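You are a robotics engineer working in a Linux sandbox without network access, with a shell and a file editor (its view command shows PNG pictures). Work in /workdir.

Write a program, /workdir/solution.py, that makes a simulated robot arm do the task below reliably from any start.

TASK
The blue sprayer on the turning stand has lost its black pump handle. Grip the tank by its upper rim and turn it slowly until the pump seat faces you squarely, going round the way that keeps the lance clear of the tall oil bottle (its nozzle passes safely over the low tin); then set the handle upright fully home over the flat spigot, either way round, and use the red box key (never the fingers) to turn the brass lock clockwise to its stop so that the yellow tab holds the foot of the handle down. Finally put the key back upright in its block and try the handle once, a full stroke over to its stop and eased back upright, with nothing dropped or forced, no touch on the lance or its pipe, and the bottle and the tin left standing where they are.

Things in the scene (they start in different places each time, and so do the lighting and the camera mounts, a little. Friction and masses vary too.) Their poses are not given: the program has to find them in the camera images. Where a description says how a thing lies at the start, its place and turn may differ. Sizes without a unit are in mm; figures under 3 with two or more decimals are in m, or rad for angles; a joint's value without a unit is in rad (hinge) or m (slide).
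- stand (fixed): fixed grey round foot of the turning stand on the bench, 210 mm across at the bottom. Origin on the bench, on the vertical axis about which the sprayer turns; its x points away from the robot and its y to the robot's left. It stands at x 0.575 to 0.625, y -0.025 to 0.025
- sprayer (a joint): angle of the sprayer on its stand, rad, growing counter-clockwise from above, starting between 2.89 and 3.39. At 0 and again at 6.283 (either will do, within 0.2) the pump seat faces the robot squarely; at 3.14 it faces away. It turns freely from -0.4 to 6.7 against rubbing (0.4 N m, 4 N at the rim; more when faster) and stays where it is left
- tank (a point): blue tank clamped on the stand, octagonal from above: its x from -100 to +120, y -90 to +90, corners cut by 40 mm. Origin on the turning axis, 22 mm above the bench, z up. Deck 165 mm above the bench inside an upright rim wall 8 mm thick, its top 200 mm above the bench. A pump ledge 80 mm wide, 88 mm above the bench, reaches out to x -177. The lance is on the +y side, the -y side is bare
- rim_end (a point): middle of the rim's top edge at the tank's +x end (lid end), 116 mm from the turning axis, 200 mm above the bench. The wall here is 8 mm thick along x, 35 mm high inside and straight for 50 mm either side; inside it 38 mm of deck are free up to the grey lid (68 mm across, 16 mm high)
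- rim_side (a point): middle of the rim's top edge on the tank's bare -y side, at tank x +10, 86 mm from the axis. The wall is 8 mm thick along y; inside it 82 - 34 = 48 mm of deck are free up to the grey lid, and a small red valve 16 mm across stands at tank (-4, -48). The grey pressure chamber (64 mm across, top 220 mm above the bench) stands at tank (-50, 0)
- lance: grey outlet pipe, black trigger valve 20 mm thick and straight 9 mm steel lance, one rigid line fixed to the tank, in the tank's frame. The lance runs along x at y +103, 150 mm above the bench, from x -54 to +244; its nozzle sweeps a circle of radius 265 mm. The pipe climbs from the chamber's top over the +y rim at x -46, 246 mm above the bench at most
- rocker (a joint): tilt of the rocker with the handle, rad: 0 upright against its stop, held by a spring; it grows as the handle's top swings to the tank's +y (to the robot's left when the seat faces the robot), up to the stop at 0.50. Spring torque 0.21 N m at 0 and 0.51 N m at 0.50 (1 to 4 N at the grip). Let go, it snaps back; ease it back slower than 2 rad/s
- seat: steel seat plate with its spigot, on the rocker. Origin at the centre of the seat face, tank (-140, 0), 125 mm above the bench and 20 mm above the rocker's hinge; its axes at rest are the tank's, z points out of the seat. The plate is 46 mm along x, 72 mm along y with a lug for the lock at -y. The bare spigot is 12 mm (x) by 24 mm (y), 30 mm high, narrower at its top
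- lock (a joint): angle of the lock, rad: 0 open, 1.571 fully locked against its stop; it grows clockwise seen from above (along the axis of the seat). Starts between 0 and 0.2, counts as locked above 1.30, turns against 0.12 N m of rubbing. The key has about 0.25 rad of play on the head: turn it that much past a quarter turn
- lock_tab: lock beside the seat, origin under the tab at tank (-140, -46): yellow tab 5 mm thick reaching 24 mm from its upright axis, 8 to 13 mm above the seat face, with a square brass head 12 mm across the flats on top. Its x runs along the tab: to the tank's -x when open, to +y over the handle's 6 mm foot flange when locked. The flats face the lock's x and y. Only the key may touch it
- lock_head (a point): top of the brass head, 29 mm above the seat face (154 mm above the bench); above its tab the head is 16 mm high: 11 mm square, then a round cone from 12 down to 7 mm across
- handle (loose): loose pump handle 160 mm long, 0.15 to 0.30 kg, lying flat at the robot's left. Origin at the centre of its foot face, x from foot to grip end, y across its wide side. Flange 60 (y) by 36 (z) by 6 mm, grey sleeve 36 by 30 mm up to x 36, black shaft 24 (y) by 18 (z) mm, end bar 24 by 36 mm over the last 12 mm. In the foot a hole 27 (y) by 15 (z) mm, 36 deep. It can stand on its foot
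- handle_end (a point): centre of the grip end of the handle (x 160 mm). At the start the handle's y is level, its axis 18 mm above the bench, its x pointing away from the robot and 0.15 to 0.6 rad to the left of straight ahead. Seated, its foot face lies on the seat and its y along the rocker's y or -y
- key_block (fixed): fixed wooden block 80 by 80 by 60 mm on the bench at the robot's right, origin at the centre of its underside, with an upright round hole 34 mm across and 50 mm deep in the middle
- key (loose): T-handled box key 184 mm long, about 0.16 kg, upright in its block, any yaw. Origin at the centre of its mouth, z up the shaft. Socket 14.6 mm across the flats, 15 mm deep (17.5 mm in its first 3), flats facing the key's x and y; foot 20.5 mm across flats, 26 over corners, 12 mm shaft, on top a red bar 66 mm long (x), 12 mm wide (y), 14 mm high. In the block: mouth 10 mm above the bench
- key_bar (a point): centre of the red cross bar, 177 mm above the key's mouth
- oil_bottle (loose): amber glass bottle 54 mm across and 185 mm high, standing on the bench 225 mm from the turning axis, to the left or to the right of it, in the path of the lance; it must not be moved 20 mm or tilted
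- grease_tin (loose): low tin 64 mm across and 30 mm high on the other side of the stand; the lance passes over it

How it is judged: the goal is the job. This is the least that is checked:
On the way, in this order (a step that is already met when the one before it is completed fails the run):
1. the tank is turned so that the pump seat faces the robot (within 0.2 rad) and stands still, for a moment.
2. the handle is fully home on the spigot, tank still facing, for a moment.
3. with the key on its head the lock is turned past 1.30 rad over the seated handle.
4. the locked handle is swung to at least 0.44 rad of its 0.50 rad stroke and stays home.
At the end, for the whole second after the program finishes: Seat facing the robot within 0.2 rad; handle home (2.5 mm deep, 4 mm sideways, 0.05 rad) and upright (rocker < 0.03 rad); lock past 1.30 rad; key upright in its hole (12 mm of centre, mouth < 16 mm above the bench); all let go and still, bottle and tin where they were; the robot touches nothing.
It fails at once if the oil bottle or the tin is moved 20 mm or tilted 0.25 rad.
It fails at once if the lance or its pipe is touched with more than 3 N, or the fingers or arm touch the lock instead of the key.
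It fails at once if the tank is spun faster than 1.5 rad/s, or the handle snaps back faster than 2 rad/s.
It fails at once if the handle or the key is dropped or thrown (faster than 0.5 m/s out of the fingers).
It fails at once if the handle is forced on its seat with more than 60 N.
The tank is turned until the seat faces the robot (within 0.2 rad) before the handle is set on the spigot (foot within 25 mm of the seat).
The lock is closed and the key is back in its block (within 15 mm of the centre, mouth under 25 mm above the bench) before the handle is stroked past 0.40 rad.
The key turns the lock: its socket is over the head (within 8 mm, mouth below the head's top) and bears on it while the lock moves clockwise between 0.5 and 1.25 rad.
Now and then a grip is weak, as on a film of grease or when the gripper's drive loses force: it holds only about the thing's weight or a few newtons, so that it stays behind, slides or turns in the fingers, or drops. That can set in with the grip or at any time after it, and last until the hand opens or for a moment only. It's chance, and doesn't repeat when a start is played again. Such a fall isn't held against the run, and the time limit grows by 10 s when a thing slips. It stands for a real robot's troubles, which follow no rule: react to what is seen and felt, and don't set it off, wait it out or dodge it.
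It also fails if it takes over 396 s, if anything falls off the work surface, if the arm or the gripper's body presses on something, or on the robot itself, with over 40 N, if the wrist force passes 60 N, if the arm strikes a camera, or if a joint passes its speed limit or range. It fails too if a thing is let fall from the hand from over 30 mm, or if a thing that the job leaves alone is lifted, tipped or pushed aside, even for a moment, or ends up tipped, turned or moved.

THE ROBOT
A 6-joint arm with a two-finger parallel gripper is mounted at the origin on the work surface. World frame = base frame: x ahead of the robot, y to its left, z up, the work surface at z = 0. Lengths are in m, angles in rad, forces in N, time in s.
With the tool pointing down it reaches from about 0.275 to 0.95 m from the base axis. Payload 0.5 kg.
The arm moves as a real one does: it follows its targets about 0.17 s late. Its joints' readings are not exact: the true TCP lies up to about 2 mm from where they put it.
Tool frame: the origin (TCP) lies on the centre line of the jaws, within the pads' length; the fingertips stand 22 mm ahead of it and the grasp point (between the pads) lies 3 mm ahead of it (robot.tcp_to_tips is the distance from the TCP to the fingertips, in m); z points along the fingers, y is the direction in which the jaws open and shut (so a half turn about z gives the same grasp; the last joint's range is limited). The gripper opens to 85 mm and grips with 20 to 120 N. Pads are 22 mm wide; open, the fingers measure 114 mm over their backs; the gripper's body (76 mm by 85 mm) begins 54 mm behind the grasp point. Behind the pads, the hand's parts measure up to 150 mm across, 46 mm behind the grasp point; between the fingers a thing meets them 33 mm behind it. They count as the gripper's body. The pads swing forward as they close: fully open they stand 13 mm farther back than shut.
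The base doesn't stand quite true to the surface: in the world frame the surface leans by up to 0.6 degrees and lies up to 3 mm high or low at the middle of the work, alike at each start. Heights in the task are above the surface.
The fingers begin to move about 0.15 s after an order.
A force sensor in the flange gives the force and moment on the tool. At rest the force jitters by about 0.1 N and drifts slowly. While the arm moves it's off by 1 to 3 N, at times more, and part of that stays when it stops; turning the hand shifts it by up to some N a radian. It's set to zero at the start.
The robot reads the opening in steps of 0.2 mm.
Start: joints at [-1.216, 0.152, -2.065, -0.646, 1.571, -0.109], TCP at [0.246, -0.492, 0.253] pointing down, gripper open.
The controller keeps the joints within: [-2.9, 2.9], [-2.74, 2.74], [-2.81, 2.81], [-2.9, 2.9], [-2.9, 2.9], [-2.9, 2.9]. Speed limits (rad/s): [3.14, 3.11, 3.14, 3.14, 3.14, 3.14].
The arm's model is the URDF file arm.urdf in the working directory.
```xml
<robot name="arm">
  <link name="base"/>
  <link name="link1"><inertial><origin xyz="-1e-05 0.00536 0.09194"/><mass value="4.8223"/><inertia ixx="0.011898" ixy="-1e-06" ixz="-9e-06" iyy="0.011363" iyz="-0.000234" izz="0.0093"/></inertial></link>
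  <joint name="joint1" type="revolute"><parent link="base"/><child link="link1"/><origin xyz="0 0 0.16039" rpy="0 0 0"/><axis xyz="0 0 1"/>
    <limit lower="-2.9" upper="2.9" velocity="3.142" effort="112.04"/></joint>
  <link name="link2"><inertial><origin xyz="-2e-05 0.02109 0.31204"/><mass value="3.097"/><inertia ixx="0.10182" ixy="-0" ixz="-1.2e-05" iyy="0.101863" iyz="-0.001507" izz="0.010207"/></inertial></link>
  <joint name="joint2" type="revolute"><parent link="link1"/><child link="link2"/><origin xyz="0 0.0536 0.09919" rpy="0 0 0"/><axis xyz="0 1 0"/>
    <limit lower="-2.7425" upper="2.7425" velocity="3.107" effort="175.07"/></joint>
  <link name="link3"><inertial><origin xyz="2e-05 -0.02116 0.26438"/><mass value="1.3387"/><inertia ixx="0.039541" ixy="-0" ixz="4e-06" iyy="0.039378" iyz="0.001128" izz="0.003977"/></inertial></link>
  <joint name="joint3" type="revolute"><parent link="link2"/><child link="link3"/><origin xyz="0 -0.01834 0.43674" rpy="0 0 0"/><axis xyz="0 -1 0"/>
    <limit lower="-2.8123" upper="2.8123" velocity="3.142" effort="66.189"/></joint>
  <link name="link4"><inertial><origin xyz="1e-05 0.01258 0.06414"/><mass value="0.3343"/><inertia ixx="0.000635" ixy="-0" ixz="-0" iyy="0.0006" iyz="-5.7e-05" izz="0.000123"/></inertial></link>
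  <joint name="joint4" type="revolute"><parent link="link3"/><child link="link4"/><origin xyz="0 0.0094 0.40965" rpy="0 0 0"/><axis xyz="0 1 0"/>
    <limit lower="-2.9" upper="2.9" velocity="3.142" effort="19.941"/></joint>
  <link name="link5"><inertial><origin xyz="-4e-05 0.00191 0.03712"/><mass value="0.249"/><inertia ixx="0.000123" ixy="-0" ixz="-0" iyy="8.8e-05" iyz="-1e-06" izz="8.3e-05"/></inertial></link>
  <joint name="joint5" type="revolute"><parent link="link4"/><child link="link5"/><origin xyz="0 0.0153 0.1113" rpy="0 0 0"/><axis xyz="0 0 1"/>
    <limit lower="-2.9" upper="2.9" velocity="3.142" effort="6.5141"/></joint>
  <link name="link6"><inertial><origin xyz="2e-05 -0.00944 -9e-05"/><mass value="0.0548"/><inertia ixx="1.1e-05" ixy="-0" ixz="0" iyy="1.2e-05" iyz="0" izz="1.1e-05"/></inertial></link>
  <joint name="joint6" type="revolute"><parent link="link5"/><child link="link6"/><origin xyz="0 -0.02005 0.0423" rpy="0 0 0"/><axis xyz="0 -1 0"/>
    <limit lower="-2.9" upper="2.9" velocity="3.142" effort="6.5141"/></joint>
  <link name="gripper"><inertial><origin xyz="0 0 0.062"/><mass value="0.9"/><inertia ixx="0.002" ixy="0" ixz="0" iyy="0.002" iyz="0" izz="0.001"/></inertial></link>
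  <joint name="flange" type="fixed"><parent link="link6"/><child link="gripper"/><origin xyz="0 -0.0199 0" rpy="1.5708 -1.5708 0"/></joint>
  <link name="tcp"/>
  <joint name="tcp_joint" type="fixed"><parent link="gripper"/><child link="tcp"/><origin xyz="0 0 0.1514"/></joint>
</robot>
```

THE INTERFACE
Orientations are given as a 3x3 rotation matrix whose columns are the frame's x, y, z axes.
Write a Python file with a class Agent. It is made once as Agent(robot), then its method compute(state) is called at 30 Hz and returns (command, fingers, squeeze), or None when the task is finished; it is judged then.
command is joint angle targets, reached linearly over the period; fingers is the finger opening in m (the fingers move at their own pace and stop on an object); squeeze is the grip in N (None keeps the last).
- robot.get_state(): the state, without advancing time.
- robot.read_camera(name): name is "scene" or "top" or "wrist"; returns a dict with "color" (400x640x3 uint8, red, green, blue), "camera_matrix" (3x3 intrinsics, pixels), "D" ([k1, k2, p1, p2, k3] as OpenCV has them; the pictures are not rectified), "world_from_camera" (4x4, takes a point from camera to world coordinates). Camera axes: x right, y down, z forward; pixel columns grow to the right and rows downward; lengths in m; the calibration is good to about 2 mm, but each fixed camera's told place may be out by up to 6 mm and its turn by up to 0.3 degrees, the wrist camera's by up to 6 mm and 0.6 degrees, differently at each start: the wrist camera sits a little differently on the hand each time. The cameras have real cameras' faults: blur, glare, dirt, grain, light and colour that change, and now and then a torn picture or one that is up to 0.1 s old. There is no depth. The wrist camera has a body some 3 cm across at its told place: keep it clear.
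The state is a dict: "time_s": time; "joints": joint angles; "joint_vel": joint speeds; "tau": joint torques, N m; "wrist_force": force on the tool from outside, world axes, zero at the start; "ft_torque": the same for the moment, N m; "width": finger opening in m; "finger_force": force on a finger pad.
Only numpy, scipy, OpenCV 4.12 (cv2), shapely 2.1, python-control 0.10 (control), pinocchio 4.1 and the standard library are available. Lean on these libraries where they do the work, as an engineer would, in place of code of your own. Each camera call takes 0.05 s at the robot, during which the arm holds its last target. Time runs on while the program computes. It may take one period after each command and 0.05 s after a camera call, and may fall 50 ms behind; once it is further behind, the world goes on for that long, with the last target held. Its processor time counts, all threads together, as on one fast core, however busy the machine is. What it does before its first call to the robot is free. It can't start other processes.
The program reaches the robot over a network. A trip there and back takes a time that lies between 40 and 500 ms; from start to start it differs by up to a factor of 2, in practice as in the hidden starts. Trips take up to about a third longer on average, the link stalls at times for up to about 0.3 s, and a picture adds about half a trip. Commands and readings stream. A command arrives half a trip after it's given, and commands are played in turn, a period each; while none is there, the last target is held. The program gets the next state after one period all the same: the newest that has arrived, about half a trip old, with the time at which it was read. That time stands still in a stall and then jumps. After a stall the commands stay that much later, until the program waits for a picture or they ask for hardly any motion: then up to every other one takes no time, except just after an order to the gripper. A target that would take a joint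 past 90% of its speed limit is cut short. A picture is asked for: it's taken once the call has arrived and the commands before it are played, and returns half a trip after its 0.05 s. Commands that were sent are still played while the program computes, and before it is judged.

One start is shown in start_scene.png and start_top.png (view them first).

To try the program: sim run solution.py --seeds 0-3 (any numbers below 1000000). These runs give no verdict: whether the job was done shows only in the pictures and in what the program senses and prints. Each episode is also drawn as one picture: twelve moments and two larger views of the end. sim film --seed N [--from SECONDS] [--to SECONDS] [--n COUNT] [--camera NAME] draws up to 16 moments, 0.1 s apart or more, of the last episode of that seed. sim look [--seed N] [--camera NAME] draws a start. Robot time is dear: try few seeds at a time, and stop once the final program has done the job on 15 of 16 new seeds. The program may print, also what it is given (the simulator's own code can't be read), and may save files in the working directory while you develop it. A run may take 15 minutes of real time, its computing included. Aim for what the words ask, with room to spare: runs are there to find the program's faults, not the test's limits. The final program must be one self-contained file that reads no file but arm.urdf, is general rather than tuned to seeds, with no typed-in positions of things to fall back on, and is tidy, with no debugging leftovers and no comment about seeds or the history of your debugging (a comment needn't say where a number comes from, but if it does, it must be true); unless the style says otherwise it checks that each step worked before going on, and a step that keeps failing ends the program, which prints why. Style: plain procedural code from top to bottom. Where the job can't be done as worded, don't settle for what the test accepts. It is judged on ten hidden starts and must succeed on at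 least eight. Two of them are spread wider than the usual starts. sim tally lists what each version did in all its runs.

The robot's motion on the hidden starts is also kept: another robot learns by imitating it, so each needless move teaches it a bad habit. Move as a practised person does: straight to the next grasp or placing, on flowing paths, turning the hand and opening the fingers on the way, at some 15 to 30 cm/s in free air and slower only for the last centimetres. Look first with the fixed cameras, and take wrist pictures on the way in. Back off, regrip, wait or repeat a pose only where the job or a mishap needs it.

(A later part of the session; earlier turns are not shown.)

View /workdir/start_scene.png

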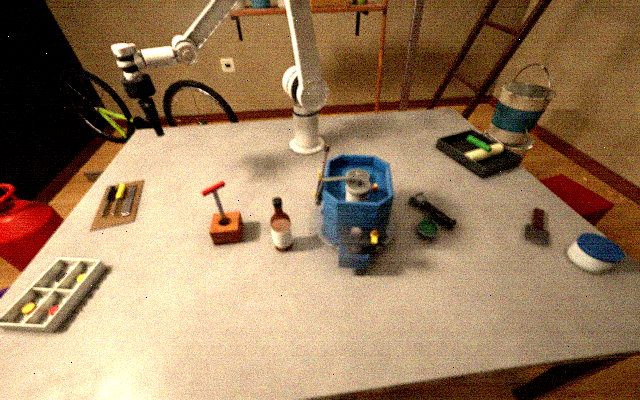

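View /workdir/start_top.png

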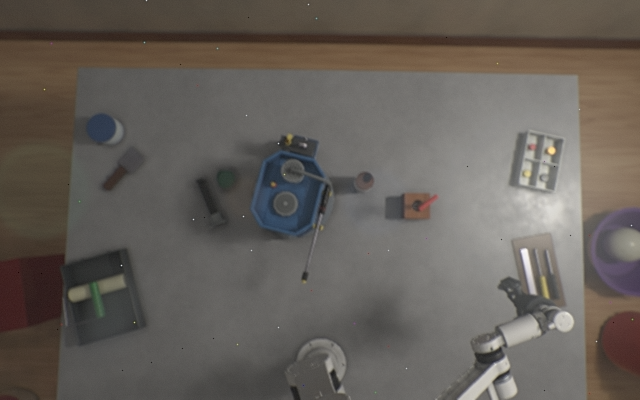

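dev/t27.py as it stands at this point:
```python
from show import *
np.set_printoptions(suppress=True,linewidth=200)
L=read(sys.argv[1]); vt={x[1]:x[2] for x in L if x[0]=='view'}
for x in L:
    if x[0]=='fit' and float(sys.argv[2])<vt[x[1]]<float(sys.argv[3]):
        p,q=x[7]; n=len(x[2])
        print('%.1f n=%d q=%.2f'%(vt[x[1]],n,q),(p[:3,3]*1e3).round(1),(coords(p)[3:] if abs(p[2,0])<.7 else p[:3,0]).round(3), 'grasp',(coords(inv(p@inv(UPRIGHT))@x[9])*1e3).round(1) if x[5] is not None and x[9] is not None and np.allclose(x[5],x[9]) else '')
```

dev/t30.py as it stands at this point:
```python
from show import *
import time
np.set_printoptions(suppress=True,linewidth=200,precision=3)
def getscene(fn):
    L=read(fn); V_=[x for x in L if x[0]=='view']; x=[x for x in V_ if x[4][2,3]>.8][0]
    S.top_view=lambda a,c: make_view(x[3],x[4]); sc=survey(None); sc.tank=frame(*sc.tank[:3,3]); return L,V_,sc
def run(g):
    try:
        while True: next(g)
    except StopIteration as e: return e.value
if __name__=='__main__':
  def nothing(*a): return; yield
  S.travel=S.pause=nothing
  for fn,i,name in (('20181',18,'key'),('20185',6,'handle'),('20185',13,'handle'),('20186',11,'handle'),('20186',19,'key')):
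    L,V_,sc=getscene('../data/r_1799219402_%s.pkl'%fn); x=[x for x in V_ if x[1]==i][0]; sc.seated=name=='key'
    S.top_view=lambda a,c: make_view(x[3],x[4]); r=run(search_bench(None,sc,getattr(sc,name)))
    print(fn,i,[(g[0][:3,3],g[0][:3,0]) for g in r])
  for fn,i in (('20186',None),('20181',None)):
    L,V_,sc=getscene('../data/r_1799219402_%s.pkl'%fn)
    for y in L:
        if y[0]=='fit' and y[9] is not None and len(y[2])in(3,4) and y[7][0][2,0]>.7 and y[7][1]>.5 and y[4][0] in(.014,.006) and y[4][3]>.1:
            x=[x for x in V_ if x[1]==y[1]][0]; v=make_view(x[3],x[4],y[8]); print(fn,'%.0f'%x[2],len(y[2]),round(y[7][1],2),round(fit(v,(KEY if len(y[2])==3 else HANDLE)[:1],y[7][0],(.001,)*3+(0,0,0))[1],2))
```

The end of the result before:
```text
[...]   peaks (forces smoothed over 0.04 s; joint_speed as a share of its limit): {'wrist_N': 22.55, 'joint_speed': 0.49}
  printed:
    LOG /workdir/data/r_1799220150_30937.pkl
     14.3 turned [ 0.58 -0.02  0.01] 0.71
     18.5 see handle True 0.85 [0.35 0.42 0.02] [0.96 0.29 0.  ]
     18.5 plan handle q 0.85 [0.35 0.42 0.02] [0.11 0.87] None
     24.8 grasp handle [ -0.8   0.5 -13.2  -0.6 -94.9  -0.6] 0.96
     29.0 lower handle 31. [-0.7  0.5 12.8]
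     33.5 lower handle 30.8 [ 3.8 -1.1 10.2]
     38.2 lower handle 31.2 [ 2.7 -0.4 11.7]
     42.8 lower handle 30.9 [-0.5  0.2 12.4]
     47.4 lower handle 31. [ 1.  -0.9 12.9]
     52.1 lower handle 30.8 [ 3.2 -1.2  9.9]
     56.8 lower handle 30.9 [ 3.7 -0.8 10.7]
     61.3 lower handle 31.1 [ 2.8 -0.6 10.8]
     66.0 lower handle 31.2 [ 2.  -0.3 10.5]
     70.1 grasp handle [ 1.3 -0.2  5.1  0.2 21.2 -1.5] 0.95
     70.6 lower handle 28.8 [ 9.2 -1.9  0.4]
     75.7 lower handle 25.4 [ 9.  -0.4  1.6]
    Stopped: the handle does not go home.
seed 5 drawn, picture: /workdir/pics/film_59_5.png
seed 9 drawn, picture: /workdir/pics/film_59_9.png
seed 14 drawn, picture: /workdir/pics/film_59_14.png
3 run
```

```bash
cd /workdir/dev; python show.py ../data/r_1799220150_30937.pkl 20 40;python t27.py ../data/r_1799220150_30937.pkl 20 80; python t27.py ../data/r_1799220150_30932.pkl 33 47;python t27.py ../data/r_1799220150_30935.pkl 20 39
```

View /workdir/pics/views.png

View /workdir/pics/plot.png

```text
24.8 n=4 q=0.79 [435.5  53.7 171.2] [0.    0.004 1.   ] grasp [  -5.4   -0.2  111.    -6.9 -702.1    4.8]
24.8 n=4 q=0.96 [450.2  54.5 171.4] [-0.096 -0.002  0.995] grasp [  -9.3   -0.5  112.2    1.1 -605.9   -0.8]
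24.8 n=9 q=0.76 [577.3 -13.    1. ] [ 0.012 -0.     0.   ] grasp 
24.8 n=7 q=0.75 [577.3 -13.    1. ] [ 0.012 -0.     0.   ] grasp 
28.4 n=4 q=0.98 [439.5 -14.4 157. ] [-0.007 -0.001  1.   ] grasp [  -9.3   -0.5  112.2    1.9 -606.    -2.1]
29.9 n=4 q=0.98 [436.8 -14.1 167.9] [ 0.002 -0.003  1.   ] grasp [  -9.3   -0.6  112.3    2.1 -605.7   -3.6]
33.0 n=4 q=0.96 [441.2 -15.  156.8] [-0.005  0.001  1.   ] grasp [  -9.    -0.6  112.1    2.4 -608.2   -4.5]
34.4 n=4 q=0.99 [439.  -14.2 167.9] [ 0.002 -0.002  1.   ] grasp [  -9.3   -0.6  112.2    3.5 -605.8   -6. ]
37.5 n=4 q=0.98 [436.5 -15.1 157.2] [-0.004  0.002  1.   ] grasp [  -8.9   -0.6  112.1    3.8 -608.8   -6.1]
39.1 n=4 q=0.98 [434.6 -14.4 167.8] [ 0.002 -0.001  1.   ] grasp [  -9.3   -0.7  112.3    3.5 -605.5   -7.1]
42.2 n=4 q=0.98 [439.3 -12.7 156.9] [-0.007  0.001  1.   ] grasp [  -9.2   -0.7  112.2    3.5 -606.3   -7.5]
43.7 n=4 q=0.97 [436.7 -12.2 167.8] [ 0.002 -0.001  1.   ] grasp [  -9.3   -0.7  112.3    4.1 -605.5   -7.8]
46.8 n=4 q=0.98 [439.1 -16.7 157. ] [-0.006 -0.     1.   ] grasp [  -9.2   -0.7  112.2    4.2 -606.8   -8.5]
48.3 n=4 q=0.98 [436.8 -16.7 167.9] [ 0.002 -0.001  1.   ] grasp [  -9.3   -0.7  112.3    3.8 -605.4   -7.6]
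51.5 n=4 q=0.98 [441.1 -13.  156.8] [-0.004  0.002  1.   ] grasp [  -8.9   -0.7  112.     3.8 -608.5   -7.4]
53.0 n=4 q=0.98 [438.9 -12.4 167.8] [0.002 0.    1.   ] grasp [  -9.3   -0.6  112.3    3.8 -605.5   -6.7]
56.1 n=4 q=0.98 [441.1 -16.9 156.9] [-0.005  0.     1.   ] grasp [  -8.9   -0.6  112.     3.1 -608.4   -6.5]
57.7 n=4 q=0.98 [439.  -16.6 167.9] [ 0.002 -0.001  1.   ] grasp [  -9.3   -0.7  112.3    3.9 -605.5   -7.3]
60.7 n=4 q=0.98 [436.4 -12.9 157.2] [-0.004  0.002  1.   ] grasp [  -8.9   -0.7  112.1    3.9 -608.8   -7.1]
62.3 n=4 q=0.97 [434.5 -12.2 167.9] [ 0.002 -0.001  1.   ] grasp [  -9.3   -0.7  112.3    3.9 -605.3   -7.9]
65.4 n=4 q=0.97 [436.5 -17.  157.3] [-0.004  0.001  1.   ] grasp [  -8.9   -0.6  112.     4.  -609.    -6.6]
66.9 n=4 q=0.97 [434.6 -16.8 167.9] [0.002 0.    1.   ] grasp [  -9.3   -0.6  112.3    3.6 -605.4   -6.7]
70.1 n=4 q=0.95 [436.6 -14.9 154.8] [0.022 0.    1.   ] grasp [  -6.6   -0.5  110.9    5.  -626.6   -6.5]
71.6 n=4 q=0.95 [435.7 -15.  171.2] [0.025 0.002 1.   ] grasp [  -6.4   -0.5  110.6    5.5 -628.3   -4.7]
75.1 n=4 q=0.95 [428.4 -14.4 151.4] [ 0.019 -0.001  1.   ] grasp [  -3.9   -0.3  109.4    4.9 -645.2   -4.3]
76.7 n=4 q=0.97 [429.2 -14.9 170.6] [0.014 0.002 1.   ] grasp [  -4.6   -0.3  109.8    3.4 -640.    -2.1]
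35.3 n=4 q=0.99 [398.4 134.5 170.9] [-0.036 -0.001  0.999] grasp [  -6.6   -0.3  128.    -1.4 -574.3    0.7]
35.3 n=9 q=0.79 [533.3  65.3   1.6] [ 0. -0.  0.] grasp 
35.3 n=7 q=0.75 [533.5  65.3   1.6] [ 0. -0.  0.] grasp 
40.4 n=4 q=0.99 [386.7  65.2 143.7] [ 0.022 -0.     1.   ] grasp [  -5.1   -0.2  127.    -2.8 -585.2    0.1]
43.7 n=4 q=0.97 [398.9  65.1 127.5] [-0.021 -0.002  1.   ] grasp [  -6.7   -0.2  127.5   -1.2 -574.9   -2.5]
46.5 n=4 q=0.80 [394.7  65.4 127.4] [-0.003 -0.01   1.   ] grasp 
46.5 n=4 q=0.67 [397.   64.6 139.8] [-0.003 -0.005  1.   ] grasp 
46.5 n=1 q=0.82 [394.6  65.4 127.4] [-0.003 -0.01   1.   ] grasp 
24.1 n=4 q=0.92 [402.8  80.1 171.3] [ 0.016 -0.001  1.   ] grasp [  -4.6    0.2  125.9   -4.2 -626.5   -0.6]
24.1 n=9 q=0.77 [547.1  14.1   1.9] [ 0.016 -0.     0.   ] grasp 
24.1 n=7 q=0.73 [547.4  14.3   1.9] [ 0.016 -0.     0.   ] grasp 
27.6 n=4 q=0.98 [410.6  12.3 153.9] [-0.012  0.001  1.   ] grasp [  -5.4   -0.1  127.    -5.  -622.     0.1]
29.1 n=4 q=0.99 [408.6  12.5 168.9] [-0.004  0.     1.   ] grasp [  -5.5   -0.2  127.5   -7.4 -621.8    0.3]
33.0 n=4 q=0.94 [409.7  11.7 148.5] [-0.002 -0.002  1.   ] grasp [  -5.8    0.2  126.4   -5.9 -618.4   -1.7]
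35.9 n=4 q=0.98 [413.4  11.7 129.1] [-0.014  0.     1.   ] grasp [  -6.     0.3  126.2   -5.2 -616.9   -3.3]
38.4 n=4 q=0.84 [409.2  12.7 128.2] [-0.005 -0.009  1.   ] grasp 
38.4 n=4 q=0.68 [415.7  12.6 143.6] [ 0.002 -0.001  1.   ] grasp 
38.4 n=1 q=0.91 [409.1  12.6 128.3] [-0.005 -0.009  1.   ] grasp
```

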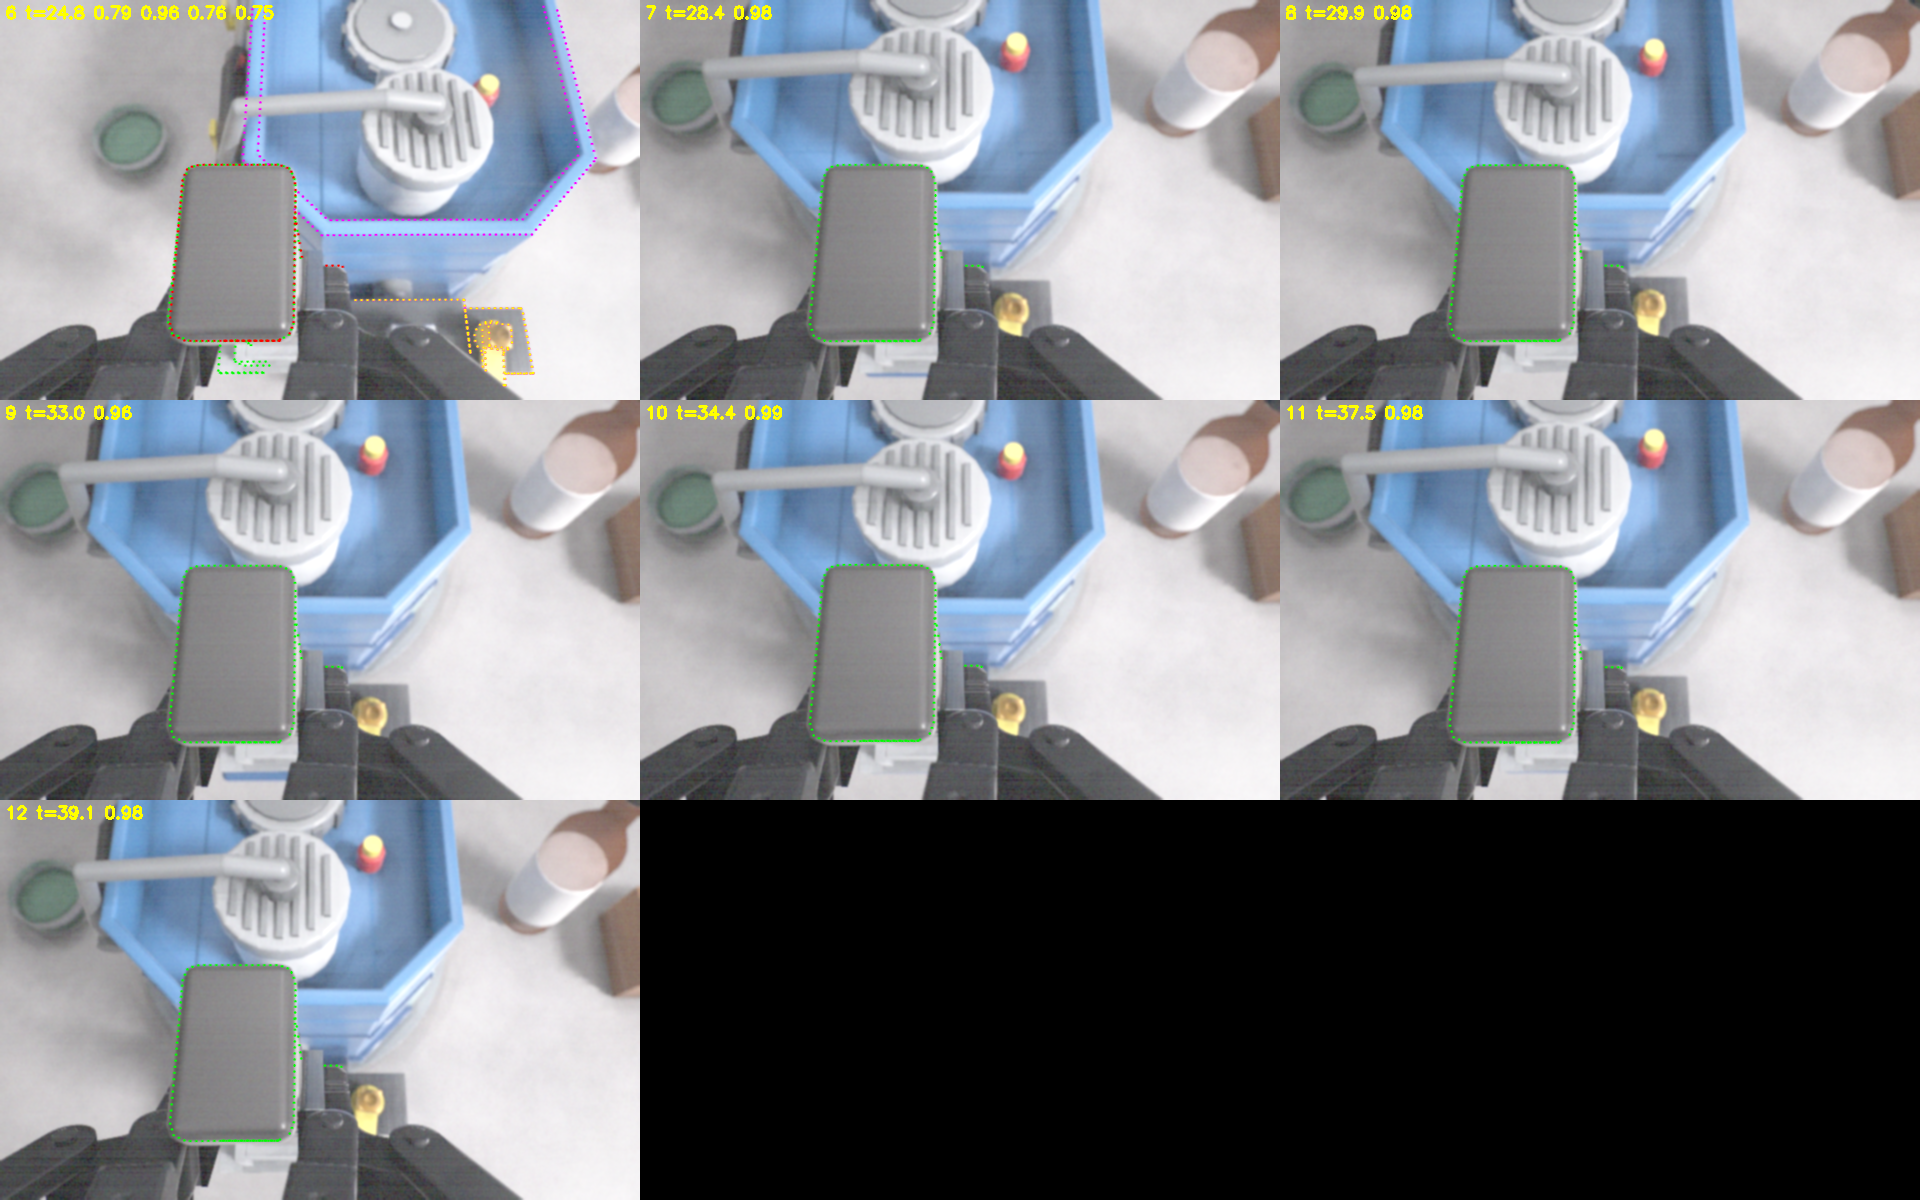

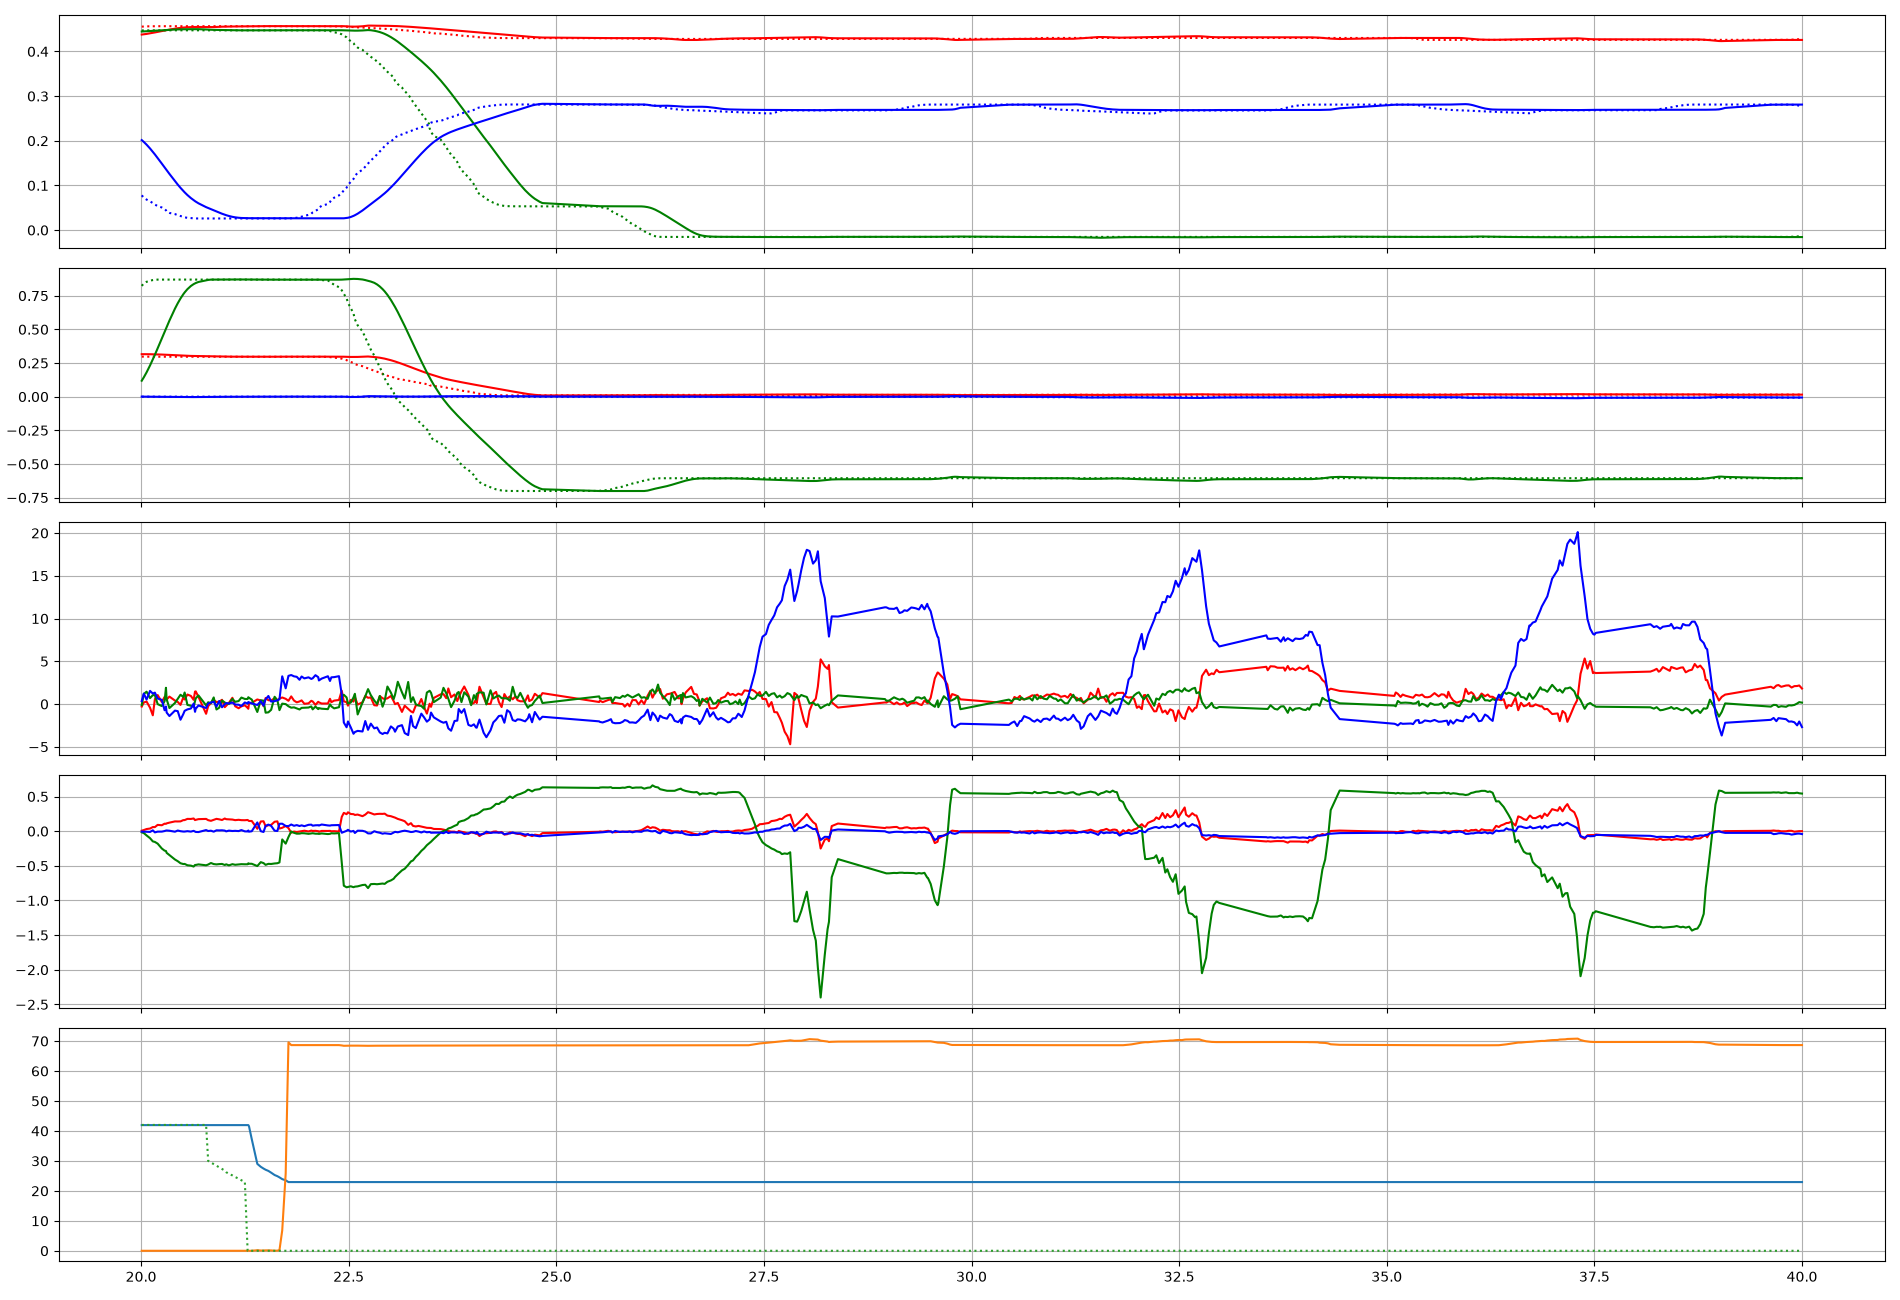

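```bash
cd /workdir/dev; cat > t32.py <<'E'
from t30 import *
import glob
from multiprocessing import Pool
G=[(a,t) for t in (0.62,0.70,0.78,0.87,0.96) for a in (0.065,0.080,0.095,0.110,0.125)]
def one(fn):
    try: L,V_,sc=getscene(fn)
    except Exception as e: return None
    th=obstacles(sc); r=sc.handle; s=''
    for i,(a,t) in enumerate(G):
        h=lying_grasp(r,a,t); p=can_pick(th,r,h); f=fits_seat(sc,inv(r.pose)@h)
        s+=(' ' if i%5==0 else '')+('#' if p and f else 's' if p else 'p' if f else '.')
    return (tuple((sc.tank[:2,3]*100).round()),s,sc)
fs=sorted(glob.glob('../data/r_*'))
with Pool(4) as P_: R=P_.map(one,fs)
seen={}
for r in R:
    if r and not any(norm(r[2].tank[:2,3]-o.tank[:2,3])<.004 and norm(r[2].block[:2,3]-o.block[:2,3])<.01 for o in seen.values()): seen[r[0]]=r[2]; print(r[1],r[2].tank[:2,3],'bottle',r[2].bottle[1,3]>r[2].tank[1,3])
pickle.dump(list(seen.values()),open('../data/scenes.pk','wb'))
E
OMP_NUM_THREADS=1 python t32.py
```

```text
 ss### ##### ##### ##### ##### [0.562 0.044] bottle True
 s#### ##### ##### ##### ##### [ 0.565 -0.015] bottle True
 ##### ##### ##### ##### ##### [0.59  0.018] bottle False
 ##### ##### ##### ##### ##### [ 0.61  -0.069] bottle True
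 ...ss ...ss ...ss ....s ...p# [ 0.542 -0.037] bottle False
 ##### ##### ##### ##### ##### [0.579 0.082] bottle False
 s.... ..... ..... ..... ....p [0.53  0.062] bottle True
 s#### ##### ##### ##### ##### [0.571 0.04 ] bottle False
 ss### ##### ##### ##### ##### [0.561 0.01 ] bottle True
 sssss sssss sssss ssss# ##### [0.551 0.013] bottle False
 #pppp #pppp ppppp ppppp ppppp [0.595 0.019] bottle True
 s#### ##### ##### ##### ##### [0.566 0.043] bottle True
 sssss sssss sssss sssss ##### [ 0.545 -0.054] bottle False
 sssss sssss sssss #ss## ##### [0.52  0.129] bottle True
 s#### ##### ##### ##### ##### [ 0.572 -0.011] bottle False
 ##### ##### ##### ##### ##### [ 0.599 -0.054] bottle True
 #pppp ppppp ppppp ppppp ppppp [0.619 0.022] bottle True
 s#### ##### ##### ##### ##### [0.572 0.024] bottle False
 s#### ##### ##### ##### ##### [0.573 0.007] bottle False
 ##### ##### ##### ##### ##### [ 0.582 -0.092] bottle False
```

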